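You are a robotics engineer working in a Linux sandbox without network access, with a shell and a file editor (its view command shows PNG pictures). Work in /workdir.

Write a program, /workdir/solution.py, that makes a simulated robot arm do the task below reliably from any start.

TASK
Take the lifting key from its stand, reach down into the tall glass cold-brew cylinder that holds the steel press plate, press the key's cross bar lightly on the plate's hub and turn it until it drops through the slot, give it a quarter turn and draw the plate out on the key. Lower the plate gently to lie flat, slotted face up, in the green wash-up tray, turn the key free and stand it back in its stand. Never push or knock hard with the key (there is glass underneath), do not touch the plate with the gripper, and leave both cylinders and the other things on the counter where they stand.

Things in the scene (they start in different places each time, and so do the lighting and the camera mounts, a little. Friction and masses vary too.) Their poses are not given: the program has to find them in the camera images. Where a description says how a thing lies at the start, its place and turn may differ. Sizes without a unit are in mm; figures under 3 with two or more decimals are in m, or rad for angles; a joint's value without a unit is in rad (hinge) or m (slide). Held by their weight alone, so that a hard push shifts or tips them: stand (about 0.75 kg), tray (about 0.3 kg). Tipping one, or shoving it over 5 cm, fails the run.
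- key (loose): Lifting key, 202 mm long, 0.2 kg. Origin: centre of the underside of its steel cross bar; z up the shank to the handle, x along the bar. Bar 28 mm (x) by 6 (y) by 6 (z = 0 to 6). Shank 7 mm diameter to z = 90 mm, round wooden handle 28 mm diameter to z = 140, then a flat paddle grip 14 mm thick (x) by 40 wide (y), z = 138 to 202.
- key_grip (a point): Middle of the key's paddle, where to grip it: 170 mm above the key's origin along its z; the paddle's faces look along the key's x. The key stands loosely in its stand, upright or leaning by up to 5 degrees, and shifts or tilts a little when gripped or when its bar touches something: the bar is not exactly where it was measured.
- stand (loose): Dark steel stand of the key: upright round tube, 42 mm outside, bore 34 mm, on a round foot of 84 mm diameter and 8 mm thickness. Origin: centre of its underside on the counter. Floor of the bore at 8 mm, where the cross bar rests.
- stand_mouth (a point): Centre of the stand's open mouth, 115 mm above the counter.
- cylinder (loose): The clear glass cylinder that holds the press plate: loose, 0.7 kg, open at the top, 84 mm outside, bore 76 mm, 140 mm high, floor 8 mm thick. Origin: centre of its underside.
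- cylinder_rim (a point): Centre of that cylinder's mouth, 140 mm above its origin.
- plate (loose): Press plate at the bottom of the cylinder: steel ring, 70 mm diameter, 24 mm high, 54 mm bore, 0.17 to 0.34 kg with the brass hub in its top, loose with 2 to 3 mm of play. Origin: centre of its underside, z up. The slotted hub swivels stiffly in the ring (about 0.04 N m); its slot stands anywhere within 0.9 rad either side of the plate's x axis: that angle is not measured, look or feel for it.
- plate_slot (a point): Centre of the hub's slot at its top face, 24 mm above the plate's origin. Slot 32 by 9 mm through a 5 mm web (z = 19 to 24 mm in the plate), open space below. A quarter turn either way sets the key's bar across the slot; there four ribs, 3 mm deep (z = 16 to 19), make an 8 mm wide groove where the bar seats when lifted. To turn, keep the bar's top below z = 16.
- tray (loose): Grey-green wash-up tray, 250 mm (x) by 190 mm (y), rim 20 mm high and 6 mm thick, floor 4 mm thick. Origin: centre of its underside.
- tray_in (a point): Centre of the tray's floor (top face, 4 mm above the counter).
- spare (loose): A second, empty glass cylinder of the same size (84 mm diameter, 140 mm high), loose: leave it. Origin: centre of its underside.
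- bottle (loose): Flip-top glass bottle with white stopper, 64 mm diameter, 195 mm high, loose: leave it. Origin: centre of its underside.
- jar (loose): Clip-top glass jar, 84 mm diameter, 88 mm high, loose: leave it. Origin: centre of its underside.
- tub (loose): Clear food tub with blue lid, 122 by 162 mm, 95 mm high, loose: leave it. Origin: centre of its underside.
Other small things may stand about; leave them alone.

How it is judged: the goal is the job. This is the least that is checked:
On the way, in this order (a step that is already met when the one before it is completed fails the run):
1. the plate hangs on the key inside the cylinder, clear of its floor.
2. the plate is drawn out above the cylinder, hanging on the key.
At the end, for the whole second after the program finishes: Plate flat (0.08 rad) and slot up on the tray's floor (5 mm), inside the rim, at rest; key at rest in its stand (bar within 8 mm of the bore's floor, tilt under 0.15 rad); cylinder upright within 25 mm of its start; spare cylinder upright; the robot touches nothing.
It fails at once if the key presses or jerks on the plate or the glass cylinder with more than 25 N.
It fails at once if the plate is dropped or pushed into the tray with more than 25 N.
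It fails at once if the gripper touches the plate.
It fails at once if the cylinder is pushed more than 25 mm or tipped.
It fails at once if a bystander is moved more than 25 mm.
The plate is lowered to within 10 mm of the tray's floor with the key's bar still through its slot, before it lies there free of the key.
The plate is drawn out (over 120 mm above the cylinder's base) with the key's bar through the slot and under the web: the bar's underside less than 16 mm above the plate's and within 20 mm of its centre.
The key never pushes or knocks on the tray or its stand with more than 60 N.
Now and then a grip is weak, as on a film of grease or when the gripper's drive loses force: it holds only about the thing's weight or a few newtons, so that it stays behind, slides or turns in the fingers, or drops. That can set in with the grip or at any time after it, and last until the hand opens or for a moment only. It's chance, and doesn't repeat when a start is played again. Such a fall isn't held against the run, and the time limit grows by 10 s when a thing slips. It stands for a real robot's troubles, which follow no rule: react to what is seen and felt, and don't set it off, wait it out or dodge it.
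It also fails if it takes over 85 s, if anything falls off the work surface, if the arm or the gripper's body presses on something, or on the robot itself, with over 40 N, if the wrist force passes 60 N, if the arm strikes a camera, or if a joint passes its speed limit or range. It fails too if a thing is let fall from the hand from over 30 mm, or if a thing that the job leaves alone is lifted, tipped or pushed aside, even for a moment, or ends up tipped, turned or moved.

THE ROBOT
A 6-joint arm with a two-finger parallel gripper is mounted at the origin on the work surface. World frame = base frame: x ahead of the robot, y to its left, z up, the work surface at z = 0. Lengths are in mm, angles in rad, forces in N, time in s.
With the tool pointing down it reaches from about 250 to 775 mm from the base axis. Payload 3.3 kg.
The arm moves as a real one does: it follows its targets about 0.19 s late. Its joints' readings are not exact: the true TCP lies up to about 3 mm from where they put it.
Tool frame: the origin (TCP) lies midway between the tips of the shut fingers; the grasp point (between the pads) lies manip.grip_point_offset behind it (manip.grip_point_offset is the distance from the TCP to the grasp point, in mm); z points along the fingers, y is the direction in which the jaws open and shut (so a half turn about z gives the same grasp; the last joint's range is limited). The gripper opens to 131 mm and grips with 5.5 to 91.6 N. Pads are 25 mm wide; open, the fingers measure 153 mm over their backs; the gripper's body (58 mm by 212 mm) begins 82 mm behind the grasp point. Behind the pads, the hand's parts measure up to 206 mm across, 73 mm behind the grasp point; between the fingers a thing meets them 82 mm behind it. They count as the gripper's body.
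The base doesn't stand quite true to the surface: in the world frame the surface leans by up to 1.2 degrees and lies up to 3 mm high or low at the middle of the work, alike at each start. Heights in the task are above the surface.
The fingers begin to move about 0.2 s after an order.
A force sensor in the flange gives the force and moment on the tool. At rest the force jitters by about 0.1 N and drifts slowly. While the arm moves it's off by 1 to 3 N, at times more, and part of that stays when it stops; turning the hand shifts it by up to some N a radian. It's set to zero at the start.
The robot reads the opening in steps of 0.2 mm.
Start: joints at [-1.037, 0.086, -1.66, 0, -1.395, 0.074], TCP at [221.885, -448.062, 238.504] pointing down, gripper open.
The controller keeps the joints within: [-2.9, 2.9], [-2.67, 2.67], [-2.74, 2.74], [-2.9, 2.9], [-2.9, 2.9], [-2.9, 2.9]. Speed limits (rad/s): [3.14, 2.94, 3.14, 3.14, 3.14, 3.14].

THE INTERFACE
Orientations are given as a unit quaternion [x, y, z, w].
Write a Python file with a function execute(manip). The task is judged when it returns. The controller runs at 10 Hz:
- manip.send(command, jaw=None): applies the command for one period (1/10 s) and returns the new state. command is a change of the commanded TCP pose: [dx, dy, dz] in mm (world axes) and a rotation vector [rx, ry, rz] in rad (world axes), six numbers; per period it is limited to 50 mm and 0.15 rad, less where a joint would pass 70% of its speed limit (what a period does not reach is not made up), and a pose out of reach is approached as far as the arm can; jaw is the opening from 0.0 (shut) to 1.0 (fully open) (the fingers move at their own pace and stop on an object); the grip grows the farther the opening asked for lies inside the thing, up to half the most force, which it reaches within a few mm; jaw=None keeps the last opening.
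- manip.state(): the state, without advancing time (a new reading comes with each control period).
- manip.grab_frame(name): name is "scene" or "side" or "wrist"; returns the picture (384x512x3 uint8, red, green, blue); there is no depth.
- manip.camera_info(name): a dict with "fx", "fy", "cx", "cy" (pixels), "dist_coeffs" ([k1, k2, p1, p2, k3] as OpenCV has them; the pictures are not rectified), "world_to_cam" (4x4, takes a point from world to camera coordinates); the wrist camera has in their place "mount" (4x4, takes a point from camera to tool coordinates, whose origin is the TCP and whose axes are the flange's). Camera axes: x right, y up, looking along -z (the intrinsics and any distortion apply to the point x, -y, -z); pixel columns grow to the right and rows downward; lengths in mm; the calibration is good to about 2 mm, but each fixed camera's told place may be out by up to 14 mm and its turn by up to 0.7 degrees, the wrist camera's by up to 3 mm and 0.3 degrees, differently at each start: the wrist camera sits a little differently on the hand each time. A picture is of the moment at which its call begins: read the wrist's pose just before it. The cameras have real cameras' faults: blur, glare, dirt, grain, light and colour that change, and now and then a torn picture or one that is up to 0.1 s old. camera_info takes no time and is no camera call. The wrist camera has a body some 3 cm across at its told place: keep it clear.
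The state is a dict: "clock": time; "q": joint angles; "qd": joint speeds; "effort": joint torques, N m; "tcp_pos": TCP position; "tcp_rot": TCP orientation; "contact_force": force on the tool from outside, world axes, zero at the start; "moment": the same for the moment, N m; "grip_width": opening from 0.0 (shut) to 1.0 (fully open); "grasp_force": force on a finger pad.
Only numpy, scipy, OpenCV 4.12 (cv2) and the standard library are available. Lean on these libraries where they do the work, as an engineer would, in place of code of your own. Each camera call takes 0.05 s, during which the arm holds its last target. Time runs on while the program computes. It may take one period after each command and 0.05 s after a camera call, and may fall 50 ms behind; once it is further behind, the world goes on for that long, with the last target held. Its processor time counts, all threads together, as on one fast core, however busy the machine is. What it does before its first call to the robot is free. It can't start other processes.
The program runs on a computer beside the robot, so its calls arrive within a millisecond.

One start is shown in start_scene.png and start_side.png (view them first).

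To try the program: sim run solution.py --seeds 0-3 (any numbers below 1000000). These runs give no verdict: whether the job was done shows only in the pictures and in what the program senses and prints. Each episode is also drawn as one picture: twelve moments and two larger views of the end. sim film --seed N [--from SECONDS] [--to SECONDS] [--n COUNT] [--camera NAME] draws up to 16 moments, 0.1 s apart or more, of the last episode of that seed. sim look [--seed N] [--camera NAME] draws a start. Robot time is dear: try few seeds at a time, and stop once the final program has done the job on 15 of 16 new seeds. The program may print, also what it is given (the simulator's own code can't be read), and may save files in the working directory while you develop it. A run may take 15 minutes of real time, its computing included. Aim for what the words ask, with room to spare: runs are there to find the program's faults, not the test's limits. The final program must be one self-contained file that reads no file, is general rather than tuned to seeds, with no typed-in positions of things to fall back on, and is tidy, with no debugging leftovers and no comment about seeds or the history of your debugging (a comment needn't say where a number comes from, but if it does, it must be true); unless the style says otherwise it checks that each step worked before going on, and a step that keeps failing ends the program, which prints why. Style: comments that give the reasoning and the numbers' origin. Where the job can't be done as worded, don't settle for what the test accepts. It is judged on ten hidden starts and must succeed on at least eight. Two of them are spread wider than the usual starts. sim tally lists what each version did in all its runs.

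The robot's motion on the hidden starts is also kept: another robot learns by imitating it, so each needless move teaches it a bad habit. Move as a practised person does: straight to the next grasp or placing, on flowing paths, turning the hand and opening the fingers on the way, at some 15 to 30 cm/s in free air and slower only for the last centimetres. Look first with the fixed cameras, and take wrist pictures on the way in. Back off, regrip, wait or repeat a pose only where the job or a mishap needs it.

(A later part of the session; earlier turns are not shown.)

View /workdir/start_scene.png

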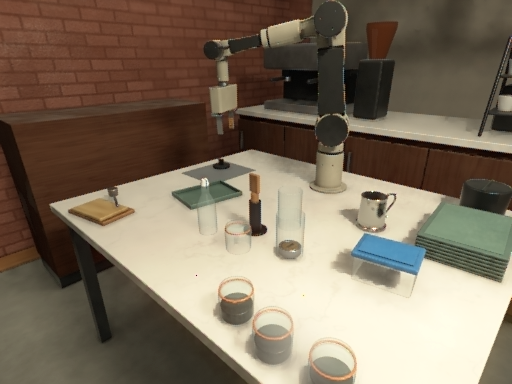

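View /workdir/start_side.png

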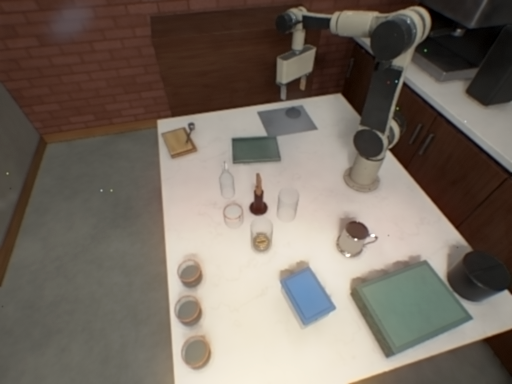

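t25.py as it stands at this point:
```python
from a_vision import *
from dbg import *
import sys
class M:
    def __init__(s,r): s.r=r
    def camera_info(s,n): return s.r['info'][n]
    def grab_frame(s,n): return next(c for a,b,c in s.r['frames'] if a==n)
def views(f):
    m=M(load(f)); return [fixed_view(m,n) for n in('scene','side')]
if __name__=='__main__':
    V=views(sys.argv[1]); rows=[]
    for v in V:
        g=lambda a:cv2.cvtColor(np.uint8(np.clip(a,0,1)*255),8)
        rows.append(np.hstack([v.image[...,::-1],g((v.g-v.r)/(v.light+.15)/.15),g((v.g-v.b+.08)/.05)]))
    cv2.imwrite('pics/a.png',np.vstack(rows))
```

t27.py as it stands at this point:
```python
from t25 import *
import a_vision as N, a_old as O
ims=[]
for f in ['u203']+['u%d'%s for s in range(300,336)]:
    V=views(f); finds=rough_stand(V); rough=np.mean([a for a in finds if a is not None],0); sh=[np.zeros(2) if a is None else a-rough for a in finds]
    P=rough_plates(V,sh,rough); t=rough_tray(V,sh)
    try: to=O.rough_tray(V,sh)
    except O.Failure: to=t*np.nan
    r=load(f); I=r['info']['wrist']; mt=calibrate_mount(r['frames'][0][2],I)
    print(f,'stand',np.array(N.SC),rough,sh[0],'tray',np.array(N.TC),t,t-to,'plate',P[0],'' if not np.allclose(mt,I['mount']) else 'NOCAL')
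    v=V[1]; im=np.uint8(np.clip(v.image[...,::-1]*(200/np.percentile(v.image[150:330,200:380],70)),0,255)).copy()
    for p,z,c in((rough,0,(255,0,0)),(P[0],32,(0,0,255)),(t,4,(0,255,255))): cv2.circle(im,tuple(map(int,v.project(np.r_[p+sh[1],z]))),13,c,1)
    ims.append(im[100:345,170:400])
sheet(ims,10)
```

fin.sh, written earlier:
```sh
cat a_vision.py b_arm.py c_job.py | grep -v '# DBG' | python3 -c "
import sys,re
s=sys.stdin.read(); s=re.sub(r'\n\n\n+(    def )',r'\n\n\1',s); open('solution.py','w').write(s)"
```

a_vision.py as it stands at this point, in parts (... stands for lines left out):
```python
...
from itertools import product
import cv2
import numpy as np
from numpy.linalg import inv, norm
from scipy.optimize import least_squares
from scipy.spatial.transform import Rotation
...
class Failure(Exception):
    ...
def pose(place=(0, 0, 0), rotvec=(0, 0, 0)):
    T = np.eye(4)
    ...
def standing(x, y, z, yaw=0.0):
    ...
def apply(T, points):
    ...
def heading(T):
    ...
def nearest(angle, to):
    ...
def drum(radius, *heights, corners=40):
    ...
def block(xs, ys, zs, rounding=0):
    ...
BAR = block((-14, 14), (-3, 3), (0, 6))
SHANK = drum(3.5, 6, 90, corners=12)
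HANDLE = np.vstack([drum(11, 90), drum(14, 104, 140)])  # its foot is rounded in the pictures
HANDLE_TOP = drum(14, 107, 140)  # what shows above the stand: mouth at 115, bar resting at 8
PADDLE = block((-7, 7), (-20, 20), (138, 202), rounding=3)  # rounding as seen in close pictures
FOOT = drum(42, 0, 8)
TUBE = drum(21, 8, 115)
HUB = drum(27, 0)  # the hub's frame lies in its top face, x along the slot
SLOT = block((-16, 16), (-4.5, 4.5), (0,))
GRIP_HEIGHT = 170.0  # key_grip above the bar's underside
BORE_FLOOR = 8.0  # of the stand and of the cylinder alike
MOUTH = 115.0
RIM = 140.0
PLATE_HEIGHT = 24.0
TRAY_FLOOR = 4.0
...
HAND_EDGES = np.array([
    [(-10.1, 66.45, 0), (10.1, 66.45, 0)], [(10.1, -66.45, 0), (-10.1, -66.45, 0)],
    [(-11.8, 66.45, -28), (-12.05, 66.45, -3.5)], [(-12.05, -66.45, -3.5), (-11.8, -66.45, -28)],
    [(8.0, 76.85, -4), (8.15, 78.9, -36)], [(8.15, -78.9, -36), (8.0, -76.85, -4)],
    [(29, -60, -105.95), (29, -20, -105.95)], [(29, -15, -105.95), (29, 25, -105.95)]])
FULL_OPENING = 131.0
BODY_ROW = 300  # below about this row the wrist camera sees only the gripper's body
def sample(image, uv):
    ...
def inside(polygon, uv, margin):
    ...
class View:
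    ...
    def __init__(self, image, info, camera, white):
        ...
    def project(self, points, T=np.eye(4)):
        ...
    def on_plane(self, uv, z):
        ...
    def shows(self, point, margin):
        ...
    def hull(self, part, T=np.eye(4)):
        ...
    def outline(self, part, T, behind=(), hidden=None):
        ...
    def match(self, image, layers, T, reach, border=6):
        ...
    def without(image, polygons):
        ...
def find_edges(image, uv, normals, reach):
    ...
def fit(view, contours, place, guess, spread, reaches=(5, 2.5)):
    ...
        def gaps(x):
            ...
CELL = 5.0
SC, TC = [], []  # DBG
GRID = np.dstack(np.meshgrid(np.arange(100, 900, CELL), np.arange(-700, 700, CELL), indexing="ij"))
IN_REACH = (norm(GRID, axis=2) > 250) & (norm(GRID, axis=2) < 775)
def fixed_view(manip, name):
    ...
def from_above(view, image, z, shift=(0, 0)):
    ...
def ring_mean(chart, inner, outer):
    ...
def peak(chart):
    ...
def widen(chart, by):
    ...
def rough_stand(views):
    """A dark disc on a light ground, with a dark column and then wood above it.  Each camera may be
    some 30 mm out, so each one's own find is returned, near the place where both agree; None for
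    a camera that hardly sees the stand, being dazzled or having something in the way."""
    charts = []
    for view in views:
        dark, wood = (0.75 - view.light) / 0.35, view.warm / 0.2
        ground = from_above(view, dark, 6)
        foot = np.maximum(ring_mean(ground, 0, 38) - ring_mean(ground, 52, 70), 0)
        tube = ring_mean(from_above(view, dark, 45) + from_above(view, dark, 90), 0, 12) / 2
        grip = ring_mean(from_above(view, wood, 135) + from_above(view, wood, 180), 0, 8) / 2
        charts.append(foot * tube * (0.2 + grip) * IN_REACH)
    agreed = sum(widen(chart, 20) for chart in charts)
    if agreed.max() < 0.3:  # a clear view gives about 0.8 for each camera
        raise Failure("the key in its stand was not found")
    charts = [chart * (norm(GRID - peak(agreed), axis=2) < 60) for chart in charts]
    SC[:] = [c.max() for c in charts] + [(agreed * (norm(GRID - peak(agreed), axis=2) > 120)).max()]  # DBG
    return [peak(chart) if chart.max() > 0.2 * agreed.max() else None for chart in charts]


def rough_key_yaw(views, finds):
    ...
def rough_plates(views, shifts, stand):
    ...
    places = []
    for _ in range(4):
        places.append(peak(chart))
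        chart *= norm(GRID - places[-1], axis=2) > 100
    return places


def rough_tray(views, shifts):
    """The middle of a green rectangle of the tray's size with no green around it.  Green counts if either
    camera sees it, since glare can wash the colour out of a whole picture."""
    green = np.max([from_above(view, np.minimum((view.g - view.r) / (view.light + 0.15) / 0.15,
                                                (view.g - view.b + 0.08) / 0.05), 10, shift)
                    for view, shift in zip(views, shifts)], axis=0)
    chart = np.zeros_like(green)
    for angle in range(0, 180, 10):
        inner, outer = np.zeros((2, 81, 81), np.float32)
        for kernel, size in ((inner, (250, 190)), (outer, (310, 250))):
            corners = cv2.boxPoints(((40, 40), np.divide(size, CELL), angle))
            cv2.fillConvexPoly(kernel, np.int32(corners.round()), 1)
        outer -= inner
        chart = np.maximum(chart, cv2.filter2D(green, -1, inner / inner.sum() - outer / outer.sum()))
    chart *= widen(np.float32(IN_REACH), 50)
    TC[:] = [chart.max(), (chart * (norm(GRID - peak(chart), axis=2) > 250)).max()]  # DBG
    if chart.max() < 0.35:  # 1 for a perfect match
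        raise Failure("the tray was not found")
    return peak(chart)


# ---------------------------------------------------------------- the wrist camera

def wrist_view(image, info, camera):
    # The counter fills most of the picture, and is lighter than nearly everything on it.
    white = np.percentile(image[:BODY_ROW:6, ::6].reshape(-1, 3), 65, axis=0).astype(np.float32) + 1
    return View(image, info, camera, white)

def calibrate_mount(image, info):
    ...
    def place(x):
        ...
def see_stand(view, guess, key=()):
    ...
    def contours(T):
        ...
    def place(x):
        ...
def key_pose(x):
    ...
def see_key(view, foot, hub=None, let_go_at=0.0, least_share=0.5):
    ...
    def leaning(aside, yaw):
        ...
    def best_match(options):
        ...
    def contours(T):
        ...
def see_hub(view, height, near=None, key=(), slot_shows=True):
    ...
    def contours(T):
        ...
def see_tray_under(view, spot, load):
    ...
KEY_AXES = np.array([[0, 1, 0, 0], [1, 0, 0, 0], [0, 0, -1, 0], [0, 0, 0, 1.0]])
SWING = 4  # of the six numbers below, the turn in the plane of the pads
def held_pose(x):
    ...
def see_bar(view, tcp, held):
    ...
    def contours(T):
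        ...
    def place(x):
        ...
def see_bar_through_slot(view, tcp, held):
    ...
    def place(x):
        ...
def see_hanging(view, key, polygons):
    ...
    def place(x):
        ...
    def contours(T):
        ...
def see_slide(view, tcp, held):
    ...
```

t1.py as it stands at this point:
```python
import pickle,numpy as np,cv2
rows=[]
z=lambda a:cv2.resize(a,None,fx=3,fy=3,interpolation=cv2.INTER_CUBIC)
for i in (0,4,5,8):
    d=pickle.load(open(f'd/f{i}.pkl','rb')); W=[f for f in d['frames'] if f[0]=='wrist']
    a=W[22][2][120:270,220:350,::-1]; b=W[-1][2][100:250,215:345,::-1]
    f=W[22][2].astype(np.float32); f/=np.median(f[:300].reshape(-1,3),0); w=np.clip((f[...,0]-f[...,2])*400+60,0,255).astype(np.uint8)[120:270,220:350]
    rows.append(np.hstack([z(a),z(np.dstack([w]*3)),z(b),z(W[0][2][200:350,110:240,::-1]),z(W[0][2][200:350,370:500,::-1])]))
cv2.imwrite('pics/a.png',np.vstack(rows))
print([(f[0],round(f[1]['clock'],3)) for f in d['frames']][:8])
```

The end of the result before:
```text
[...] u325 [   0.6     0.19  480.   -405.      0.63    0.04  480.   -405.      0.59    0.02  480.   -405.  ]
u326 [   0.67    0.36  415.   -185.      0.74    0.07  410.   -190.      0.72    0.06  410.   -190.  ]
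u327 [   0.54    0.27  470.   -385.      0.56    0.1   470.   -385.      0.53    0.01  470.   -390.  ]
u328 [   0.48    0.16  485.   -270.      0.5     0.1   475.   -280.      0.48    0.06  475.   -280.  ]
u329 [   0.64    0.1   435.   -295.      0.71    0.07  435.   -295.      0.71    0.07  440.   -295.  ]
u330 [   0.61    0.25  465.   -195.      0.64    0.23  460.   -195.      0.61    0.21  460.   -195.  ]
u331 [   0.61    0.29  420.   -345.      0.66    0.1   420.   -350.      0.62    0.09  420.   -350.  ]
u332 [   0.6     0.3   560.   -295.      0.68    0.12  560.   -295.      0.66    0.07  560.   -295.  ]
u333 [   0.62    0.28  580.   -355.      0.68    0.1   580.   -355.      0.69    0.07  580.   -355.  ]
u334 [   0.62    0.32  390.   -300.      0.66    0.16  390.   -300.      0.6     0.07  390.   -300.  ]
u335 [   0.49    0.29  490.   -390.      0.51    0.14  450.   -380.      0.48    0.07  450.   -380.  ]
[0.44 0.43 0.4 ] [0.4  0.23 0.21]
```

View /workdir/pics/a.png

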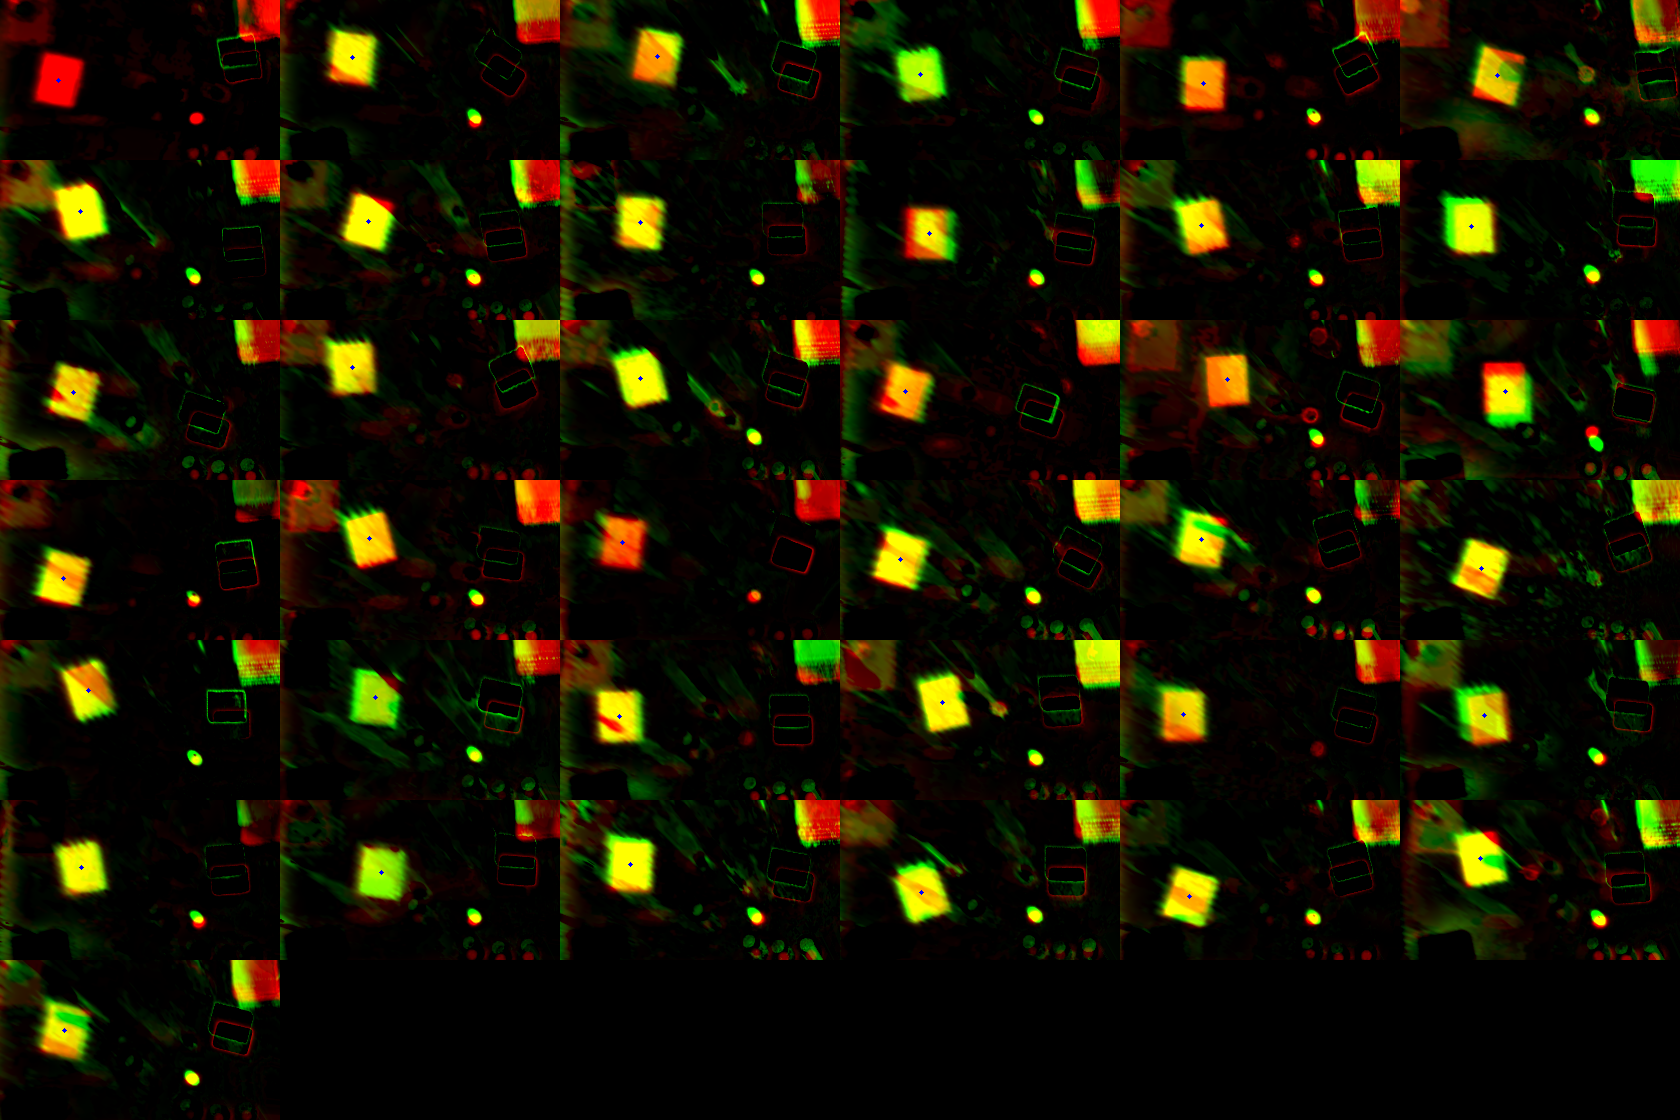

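```bash
cd /workdir && cat > t29.py <<'E'
from t25 import *
V=views('u306'); finds=rough_stand(V); rough=np.mean(finds,0); sh=[a-rough for a in finds]
G=[from_above(v,np.minimum((v.g-v.r)/(v.light+.15)/.15,(v.g-v.b+.08)/.05),10,s) for v,s in zip(V,sh)]
g=np.mean(G,0); print(g.dtype,g.shape,g[30:95:3,60:120:3].round(1))
k=np.zeros((81,81),np.float32); cv2.fillConvexPoly(k,np.int32(cv2.boxPoints(((40,40),np.divide((250,190),CELL),0)).round()),1); print(k.sum(),cv2.filter2D(g,-1,k/k.sum())[20:100,50:130].max())
E
python3 t29.py
```

```text
float32 (160, 280) [[0.  0.  0.  0.1 0.1 0.1 0.2 0.2 0.1 0.1 0.  0.  0.  0.  0.  0.  0.  0.  0.  0. ]
 [0.1 0.  0.  0.1 0.3 0.4 0.5 0.4 0.3 0.2 0.1 0.1 0.  0.  0.  0.  0.  0.  0.  0. ]
 [0.  0.  0.  0.2 0.4 0.7 0.8 0.9 0.9 0.7 0.3 0.2 0.1 0.1 0.1 0.1 0.  0.  0.  0. ]
 [0.  0.  0.1 0.2 0.5 0.9 1.  1.  1.  1.  1.  0.7 0.4 0.3 0.2 0.2 0.1 0.1 0.  0. ]
 [0.1 0.1 0.1 0.3 0.6 0.9 1.  1.  1.  1.  1.  1.  0.9 0.5 0.5 0.5 0.4 0.2 0.1 0. ]
 [0.  0.1 0.2 0.3 0.6 1.  1.  1.  1.  1.  1.  1.  1.  1.  0.6 0.5 0.5 0.4 0.2 0.1]
 [0.  0.1 0.2 0.4 0.8 1.  1.  1.  1.  1.  1.  1.  1.  1.  1.  0.7 0.5 0.3 0.2 0.1]
 [0.  0.1 0.2 0.5 0.8 1.  1.  1.  1.  1.  1.  1.  1.  1.  1.  1.  0.7 0.3 0.1 0. ]
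 [0.1 0.2 0.3 0.6 0.9 1.  1.  1.  1.  1.  1.  1.  1.  1.  1.  1.  0.9 0.6 0.1 0. ]
 [0.1 0.2 0.4 0.8 1.  1.  1.  1.  1.  1.  1.  1.  1.  1.  1.  1.  0.9 0.7 0.3 0. ]
 [0.1 0.2 0.4 0.8 1.  1.  1.  1.  1.  1.  1.  1.  1.  1.  1.  1.  0.8 0.5 0.3 0.1]
 [0.2 0.3 0.5 0.9 1.  1.  1.  1.  1.  1.  1.  1.  1.  1.  1.  0.9 0.8 0.5 0.2 0.1]
 [0.2 0.4 0.8 1.  1.  1.  1.  1.  1.  1.  1.  1.  1.  1.  1.  0.9 0.6 0.4 0.2 0.1]
 [0.2 0.4 0.8 1.  1.  1.  1.  1.  1.  1.  1.  1.  1.  1.  1.  0.8 0.5 0.2 0.1 0.1]
 [0.3 0.5 0.9 1.  1.  1.  1.  1.  1.  1.  1.  1.  1.  1.  1.  0.7 0.5 0.2 0.  0. ]
 [0.2 0.5 0.9 1.  1.  1.  1.  1.  1.  1.  1.  1.  1.  1.  0.9 0.7 0.3 0.1 0.  0. ]
 [0.2 0.3 0.7 1.  1.  1.  1.  1.  1.  1.  1.  1.  1.  1.  0.9 0.7 0.2 0.1 0.  0. ]
 [0.2 0.2 0.4 0.6 0.7 0.9 1.  1.  1.  1.  1.  1.  1.  1.  0.8 0.4 0.2 0.1 0.  0. ]
 [0.1 0.1 0.2 0.3 0.4 0.4 0.6 0.7 0.8 1.  1.  1.  1.  0.9 0.8 0.4 0.1 0.  0.  0. ]
 [0.  0.1 0.1 0.1 0.2 0.2 0.2 0.3 0.3 0.3 0.5 0.7 0.8 0.8 0.6 0.3 0.2 0.1 0.  0. ]
 [0.  0.  0.1 0.1 0.1 0.1 0.1 0.1 0.1 0.1 0.1 0.1 0.2 0.3 0.3 0.2 0.1 0.  0.  0. ]
 [0.  0.  0.  0.1 0.1 0.1 0.1 0.1 0.1 0.  0.  0.  0.  0.  0.1 0.1 0.  0.  0.  0. ]]
1989.0 0.8266975
```

```bash
cd /workdir && python3 - <<'E'
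s=open('a_vision.py').read()
i=s.index('def rough_tray'); j=s.index('# ---------------------------------------------------------------- the wrist camera')
s=s[:i]+'''def rough_tray(views, shifts):
    """The middle of a green rectangle of the tray's size with no green around it, which tells it from the stack
    of larger trays.  A band of 15 mm between the two allows for the blur of its edges."""
    green = sum(from_above(view, np.minimum((view.g - view.r) / (view.light + 0.15) / 0.15,
                                            (view.g - view.b + 0.08) / 0.05), 10, shift)
                for view, shift in zip(views, shifts)) / len(views)
    chart = np.zeros_like(green)
    for angle in range(0, 180, 10):
        tray, band, around = np.zeros((3, 91, 91), np.float32)
        for kernel, size in ((tray, (250, 190)), (band, (280, 220)), (around, (340, 280))):
            corners = cv2.boxPoints(((45, 45), np.divide(size, CELL), angle))
            cv2.fillConvexPoly(kernel, np.int32(corners.round()), 1)
        around -= band
        chart = np.maximum(chart, cv2.filter2D(green, -1, tray / tray.sum() - 2 * around / around.sum()))
    chart *= widen(np.float32(IN_REACH), 50)
    TC[:] = [chart.max(), (chart * (norm(GRID - peak(chart), axis=2) > 250)).max()]  # DBG
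    if chart.max() < 0.2:  # about 0.6 as a rule, and half of that if glare blinds one camera
        raise Failure("the tray was not found")
    return peak(chart)


'''+s[j:]
s=s.replace("    return [peak(chart) if chart.max() > 0.2 * agreed.max() else None for chart in charts]","    return [peak(chart) if chart.max() > 0.45 * np.max(charts) else None for chart in charts]")
open('a_vision.py','w').write(s)
E
sed -i "s/\['u203'\]+/['u203']+['h%d'%i for i in range(1,11)]+/" t27.py; python3 t27.py | cut -c1-150
```

```text
u203 stand [0.   0.84 0.22] [575. 200.] [0. 0.] tray [0.4  0.04] [ 500. -410.] [0. 0.] plate [580. 390.] 
h1 stand [1.05 0.82 0.24] [575.  217.5] [10.   2.5] tray [0.7  0.11] [ 470. -175.] [0. 0.] plate [430. 360.] 
h2 stand [1.02 0.85 0.41] [440. -65.] [0. 5.] tray [0.69 0.16] [ 550. -240.] [0. 0.] plate [525. 120.] 
h3 stand [1.07 1.07 0.29] [542.5  47.5] [2.5 2.5] tray [0.63 0.16] [ 420. -305.] [0. 5.] plate [545. 265.] 
h4 stand [1.07 1.05 0.29] [657.5  85. ] [ -7.5 -10. ] tray [0.64 0.13] [ 515. -440.] [0. 0.] plate [490.  60.] 
h5 stand [1.05 0.94 0.74] [457.5 220. ] [ -2.5 -10. ] tray [0.65 0.11] [ 450. -215.] [-5. -5.] plate [430.  75.] 
h6 stand [0.86 1.01 0.48] [495. 365.] [ 5. -5.] tray [0.53 0.07] [ 585. -345.] [ 0. -5.] plate [620.  70.] 
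h7 stand [1.05 0.85 0.32] [505.  177.5] [-10.    2.5] tray [0.67 0.07] [ 425. -290.] [ 0. -5.] plate [570.  60.] 
h8 stand [0.83 0.6  0.43] [530.  287.5] [10.   7.5] tray [0.66 0.08] [ 400. -325.] [0. 0.] plate [445. 160.] 
h9 stand [1.04 0.92 0.34] [435.  45.] [ 0. -5.] tray [0.66 0.17] [ 570. -290.] [-5.  0.] plate [530. -35.] 
h10 stand [1.06 0.79 0.54] [507.5 190. ] [2.5 0. ] tray [0.66 0.1 ] [ 385. -150.] [0. 0.] plate [500.  20.] 
u300 stand [1.06 0.99 0.35] [432.5  22.5] [7.5 2.5] tray [0.66 0.08] [ 385. -340.] [-5.  0.] plate [615.  45.] 
u301 stand [0.83 0.8  0.23] [535.  192.5] [ 5.  12.5] tray [0.6 0.1] [ 380. -215.] [0. 0.] plate [530. -50.] 
u302 stand [1.05 0.99 0.35] [632.5 140. ] [-2.5  5. ] tray [0.6  0.09] [ 470. -300.] [0. 0.] plate [385. 300.] 
u303 stand [1.02 0.73 0.66] [415.  70.] [  0. -10.] tray [0.61 0.09] [ 515. -285.] [0. 0.] plate [535. -40.] 
u304 stand [0.66 0.46 0.13] [467.5 232.5] [ 2.5 -7.5] tray [0.53 0.1 ] [ 475. -215.] [0. 5.] plate [490. 400.] 
u305 stand [0.99 0.64 0.29] [492.5  32.5] [ 7.5 12.5] tray [0.67 0.07] [ 355. -300.] [0. 0.] plate [470. 390.] 
u306 stand [1.04 1.02 0.34] [537.5  65. ] [7.5 5. ] tray [0.72 0.1 ] [ 405. -260.] [0. 0.] plate [380. 200.] 
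u307 stand [1.04 0.45 0.64] [530. 220.] [0. 0.] tray [0.68 0.07] [ 410. -300.] [0. 0.] plate [585.  25.] 
u308 stand [0.74 0.84 0.3 ] [472.5 345. ] [12.5 -5. ] tray [0.55 0.16] [ 465. -255.] [ 0. 10.] plate [600.  45.] 
u309 stand [1.04 1.05 0.34] [502.5 160. ] [ -2.5 -10. ] tray [0.65 0.08] [ 425. -295.] [ 0. -5.] plate [480. 360.] 
u310 stand [0.71 0.71 0.46] [572.5 367.5] [ -2.5 -12.5] tray [0.59 0.09] [ 430. -345.] [ -5. -10.] plate [565.  90.] 
u311 stand [0.61 0.89 0.49] [522.5 410. ] [2.5 5. ] tray [0.64 0.11] [ 460. -335.] [0. 0.] plate [375. 220.] 
u312 stand [1.06 0.55 0.41] [402.5 165. ] [-17.5   5. ] tray [0.6  0.08] [ 335. -340.] [0. 0.] plate [590. 200.] 
u313 stand [0.88 0.82 0.35] [535.  60.] [-10.  -5.] tray [0.75 0.13] [ 390. -300.] [-5.  0.] plate [610. 165.] 
u314 stand [0.68 1.03 0.25] [435. 405.] [-5. -5.] tray [0.53 0.03] [ 455. -375.] [0. 0.] plate [475. -35.] 
u315 stand [1.05 0.46 0.34] [575. 250.] [0. 0.] tray [0.52 0.11] [ 395. -165.] [0. 0.] plate [540.  90.] 
u316 stand [0.33 0.85 0.32] [445. 385.] [0. 0.] tray [0.72 0.15] [ 470. -170.] [0. 0.] plate [465. 180.] 
u317 stand [1.03 0.93 0.29] [617.5 130. ] [7.5 0. ] tray [0.68 0.06] [ 590. -385.] [0. 0.] plate [440. 370.] 
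u318 stand [0.92 1.02 0.42] [392.5 260. ] [-7.5 -5. ] tray [0.67 0.08] [ 390. -255.] [-5.  0.] plate [575. 265.] 
u319 stand [1.05 1.02 0.61] [477.5 105. ] [-12.5 -10. ] tray [0.43 0.06] [ 410. -390.] [0. 0.] plate [475. 330.] 
u320 stand [0.64 0.82 0.45] [437.5 365. ] [-12.5   0. ] tray [0.66 0.1 ] [ 495. -400.] [5. 5.] plate [550. -45.] 
u321 stand [0.94 0.82 0.49] [400.  -82.5] [-15.   -2.5] tray [0.6  0.09] [ 395. -295.] [0. 5.] plate [590.  30.] 
u322 stand [1.03 0.97 0.22] [585. 265.] [ 0. -5.] tray [0.68 0.06] [ 540. -295.] [0. 0.] plate [195. 210.] 
u323 stand [0.27 0.85 0.26] [440. 115.] [0. 0.] tray [0.62 0.07] [ 350. -260.] [0. 5.] plate [540. 205.] 
u324 stand [1.03 1.   0.49] [495.  55.] [-10.  -5.] tray [0.46 0.18] [ 385. -225.] [-5. 15.] plate [395. 245.] 
u325 stand [1.05 0.86 0.3 ] [587.5 220. ] [12.5 10. ] tray [0.63 0.04] [ 480. -405.] [0. 0.] plate [465.  65.] 
u326 stand [1.07 0.85 0.25] [442.5  95. ] [-2.5 -5. ] tray [0.74 0.07] [ 410. -190.] [-5. -5.] plate [390. 240.] 
u327 stand [1.03 0.73 0.36] [640.  277.5] [5.  2.5] tray [0.56 0.1 ] [ 470. -385.] [0. 0.] plate [385. 235.] 
u328 stand [0.43 0.84 0.35] [437.5 340. ] [-7.5  5. ] tray [0.5 0.1] [ 475. -280.] [-10. -10.] plate [590.  25.] 
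u329 stand [0.94 0.99 0.44] [402.5 247.5] [-2.5  2.5] tray [0.71 0.07] [ 435. -295.] [0. 0.] plate [535. 100.] 
u330 stand [0.99 0.   0.39] [475. 235.] [0. 0.] tray [0.46 0.1 ] [ 460. -200.] [0. 5.] plate [570.  10.] 
u331 stand [0.97 0.92 0.5 ] [527.5 207.5] [2.5 2.5] tray [0.66 0.1 ] [ 420. -350.] [ 0. -5.] plate [425.  30.] 
u332 stand [1.05 0.6  0.42] [ 452.5 -112.5] [-12.5  -2.5] tray [0.68 0.12] [ 560. -295.] [0. 0.] plate [485. 245.] 
u333 stand [0.84 1.02 0.28] [520. 130.] [  0. -10.] tray [0.68 0.1 ] [ 580. -355.] [0. 0.] plate [510. 320.] 
u334 stand [1.01 0.84 0.2 ] [460. -50.] [5. 5.] tray [0.66 0.16] [ 390. -300.] [0. 0.] plate [430.  60.] 
u335 stand [0.98 0.81 0.23] [ 447.5 -145. ] [-12.5   0. ] tray [0.51 0.14] [ 450. -380.] [-40.  10.] plate [515. 260.]
```

```bash
cd /workdir && sh fin.sh && python3 -m pyflakes solution.py; awk 'length>120{print FNR}' solution.py; grep -n -e 'SC\b' -e 'TC\b' solution.py; for s in 203 316 322 330; do sim run solution.py --seeds $s | grep -v -e drawn -e '^1 run'; done
```

```text
seed 203: ran (37.4 s)
  peaks (forces smoothed over 0.04 s; joint_speed as a share of its limit): {'wrist_N': 5.69, 'joint_speed': 0.33}
seed 316: ran (34.77 s, 0.12 s of it while the program computed)
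  peaks (forces smoothed over 0.04 s; joint_speed as a share of its limit): {'wrist_N': 5.72, 'joint_speed': 0.33}
seed 322: ran (34.41 s, 0.06 s of it while the program computed)
  peaks (forces smoothed over 0.04 s; joint_speed as a share of its limit): {'wrist_N': 6.39, 'joint_speed': 0.42}
seed 330: ran (33.57 s, 0.07 s of it while the program computed)
  peaks (forces smoothed over 0.04 s; joint_speed as a share of its limit): {'wrist_N': 14.27, 'joint_speed': 0.34}
```

```bash
cd /workdir && sim run solution.py --seeds 400-406 | grep -v drawn
```

```text
seed 400: ran (35.49 s, 0.19 s of it while the program computed)
  peaks (forces smoothed over 0.04 s; joint_speed as a share of its limit): {'wrist_N': 5.87, 'joint_speed': 0.34}
seed 401: ran (35.83 s, 0.12 s of it while the program computed)
  peaks (forces smoothed over 0.04 s; joint_speed as a share of its limit): {'wrist_N': 5.47, 'joint_speed': 0.34}
seed 402: ran (35.52 s, 0.12 s of it while the program computed)
  peaks (forces smoothed over 0.04 s; joint_speed as a share of its limit): {'wrist_N': 6.24, 'joint_speed': 0.34}
seed 403: ran (34.28 s, 0.08 s of it while the program computed)
  peaks (forces smoothed over 0.04 s; joint_speed as a share of its limit): {'wrist_N': 6.13, 'joint_speed': 0.34}
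seed 404: ran (34.84 s, 0.09 s of it while the program computed)
  peaks (forces smoothed over 0.04 s; joint_speed as a share of its limit): {'wrist_N': 6.15, 'joint_speed': 0.34}
seed 405: ran (32.35 s, 0.15 s of it while the program computed)
  peaks (forces smoothed over 0.04 s; joint_speed as a share of its limit): {'wrist_N': 5.91, 'joint_speed': 0.36}
seed 406: ran (33.78 s, 0.08 s of it while the program computed)
  peaks (forces smoothed over 0.04 s; joint_speed as a share of its limit): {'wrist_N': 6.1, 'joint_speed': 0.34}
7 run
```

```bash
cd /workdir && sim run solution.py --seeds 407-412 | grep -v drawn; sim tally | tail -9; python3 - <<'E'
import cv2,glob,numpy as np,os
ims=[]
for s in [203,316,322,330]+list(range(400,413)):
    im=cv2.imread(max(glob.glob(f'pics/film_*_{s}.png'),key=os.path.getmtime))
    a=cv2.resize(im[450+70:450+170,900+80:900+230],(375,250),interpolation=cv2.INTER_CUBIC); b=cv2.resize(im[675+115:675+330,740:1040],(349,250),interpolation=cv2.INTER_CUBIC)
    im=np.hstack([a,b]); cv2.putText(im,str(s),(5,25),0,.9,(0,0,255),2); ims.append(im)
ims.append(ims[0]*0)
cv2.imwrite('pics/a.png',np.vstack([np.hstack(ims[k:k+3]) for k in range(0,18,3)]))
E
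```

View /workdir/pics/a.png

```text
seed 407: ran (34.68 s, 0.08 s of it while the program computed)
  peaks (forces smoothed over 0.04 s; joint_speed as a share of its limit): {'wrist_N': 6.36, 'joint_speed': 0.34}
seed 408: ran (37.35 s, 0.1 s of it while the program computed)
  peaks (forces smoothed over 0.04 s; joint_speed as a share of its limit): {'wrist_N': 6.22, 'joint_speed': 0.34}
seed 409: ran (34.41 s, 0.06 s of it while the program computed)
  peaks (forces smoothed over 0.04 s; joint_speed as a share of its limit): {'wrist_N': 8.93, 'joint_speed': 0.34}
seed 410: ran (37.08 s, 0.23 s of it while the program computed)
  peaks (forces smoothed over 0.04 s; joint_speed as a share of its limit): {'wrist_N': 5.96, 'joint_speed': 0.34}
seed 411: ran (56.63 s, 0.08 s of it while the program computed)
  peaks (forces smoothed over 0.04 s; joint_speed as a share of its limit): {'wrist_N': 5.46, 'joint_speed': 0.35}
seed 412: ran (34.84 s, 0.09 s of it while the program computed)
  peaks (forces smoothed over 0.04 s; joint_speed as a share of its limit): {'wrist_N': 5.58, 'joint_speed': 0.33}
6 run
version 17, dev.py: 4 runs, on seeds 20-23; peak wrist force 11 N, highest fall 4 mm, largest shift of a thing to be left alone 0 mm
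version 18, dev.py: 4 runs, on seeds 24-27; peak wrist force 7 N, highest fall 4 mm, largest shift of a thing to be left alone 0 mm
version 19, solution.py: 16 runs, on seeds 100-115; peak wrist force 11 N, highest fall 4 mm, largest shift of a thing to be left alone 1 mm
version 20, dev.py: 1 runs, on seeds 113; peak wrist force 6 N, highest fall 4 mm, largest shift of a thing to be left alone 0 mm
version 21, dev.py: 1 runs, on seeds 113; peak wrist force 13 N, highest fall 4 mm, largest shift of a thing to be left alone 0 mm
version 22, solution.py: 8 runs, on seeds 200-207; peak wrist force 10 N, highest fall 4 mm, largest shift of a thing to be left alone 0 mm
version 23, p5.py: 37 runs, on seeds 203,300-335; peak wrist force 0 N, highest fall 0 mm, largest shift of a thing to be left alone 0 mm
version 24, p6.py: 1 runs, on seeds 203; peak wrist force 0 N, highest fall 0 mm, largest shift of a thing to be left alone 0 mm
version 25, solution.py as it stands: 17 runs, on seeds 203,316,322,330,400-412; peak wrist force 14 N, highest fall 4 mm, largest shift of a thing to be left alone 3 mm
```

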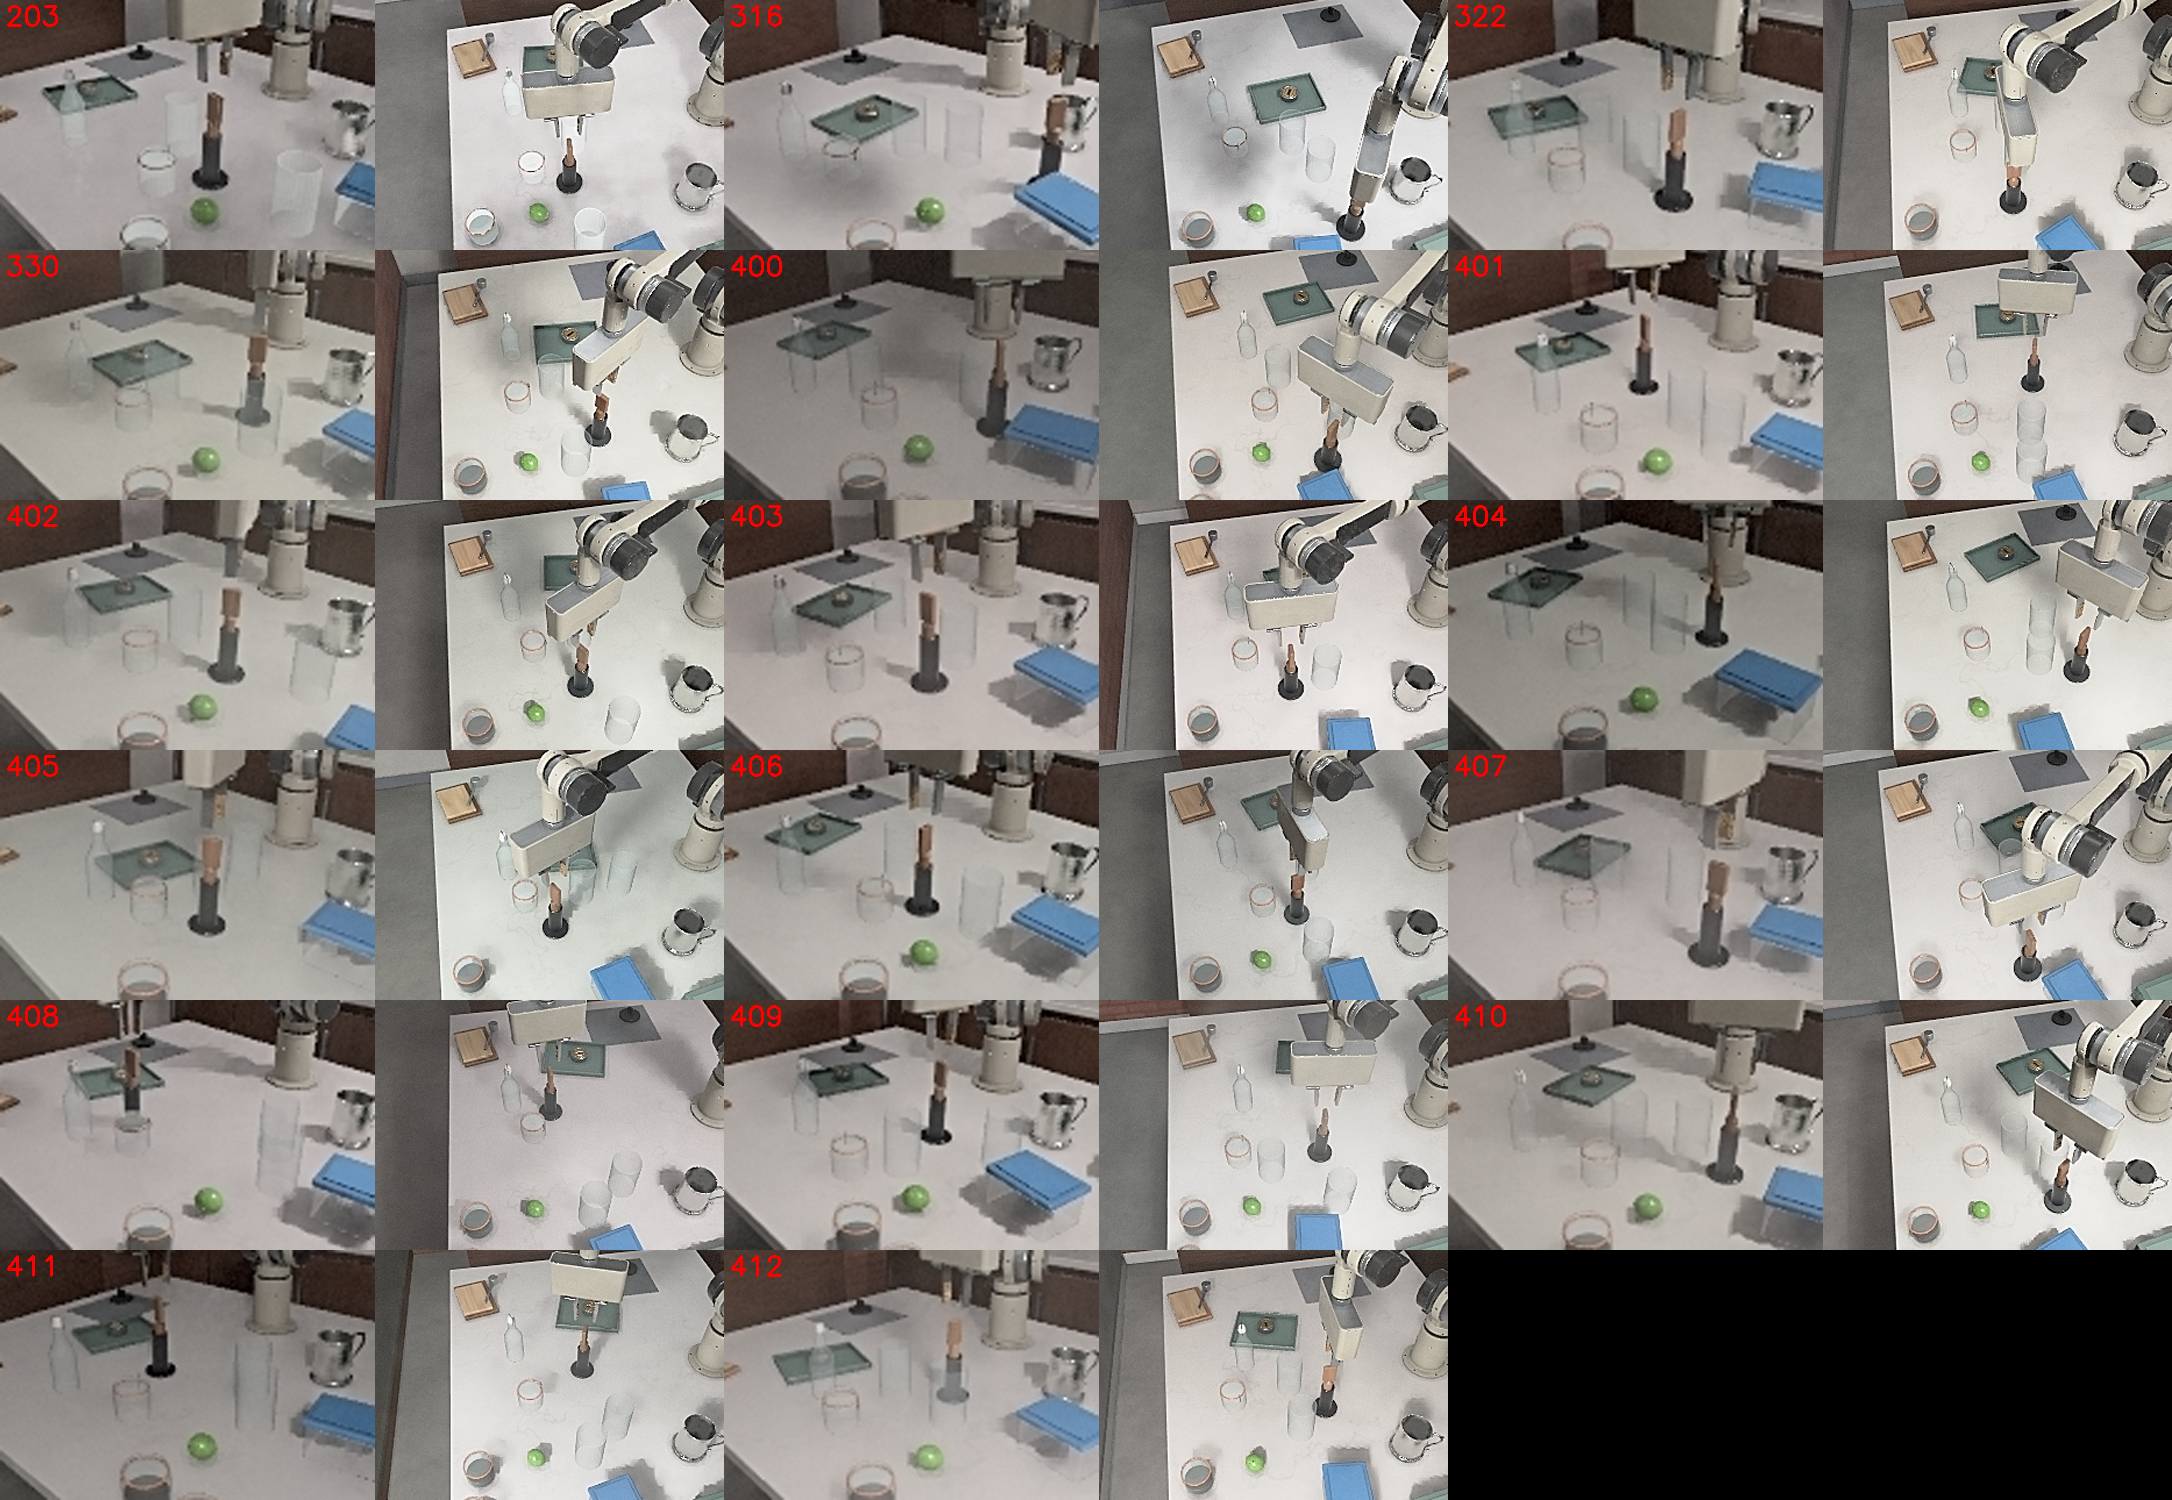

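```bash
cd /workdir && sim film --seed 411 --from 8 --to 42 --n 16 --camera wrist && cp pics/part_*_411.png pics/a.png
```

View /workdir/pics/a.png

```text
picture: /workdir/pics/part_1_411.png
```

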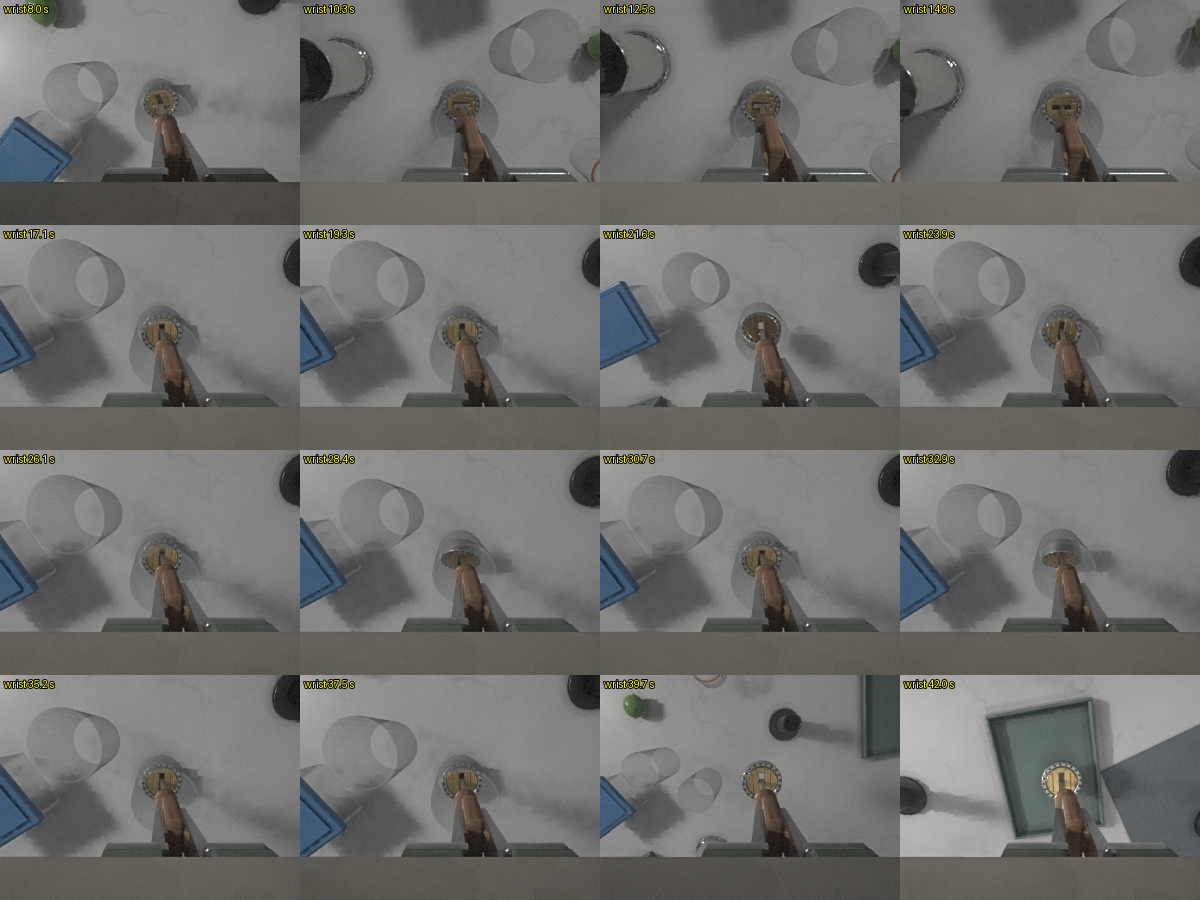

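```bash
cd /workdir && grep -n -i -e dbg -e seed -e 'open(' -e 'print(' -e pickle solution.py; python3 -m pyflakes solution.py; sim tally | tail -1
```

```text
1370:        print("Stopped:", why)
version 25, solution.py as it stands: 17 runs, on seeds 203,316,322,330,400-412; peak wrist force 14 N, highest fall 4 mm, largest shift of a thing to be left alone 3 mm
```

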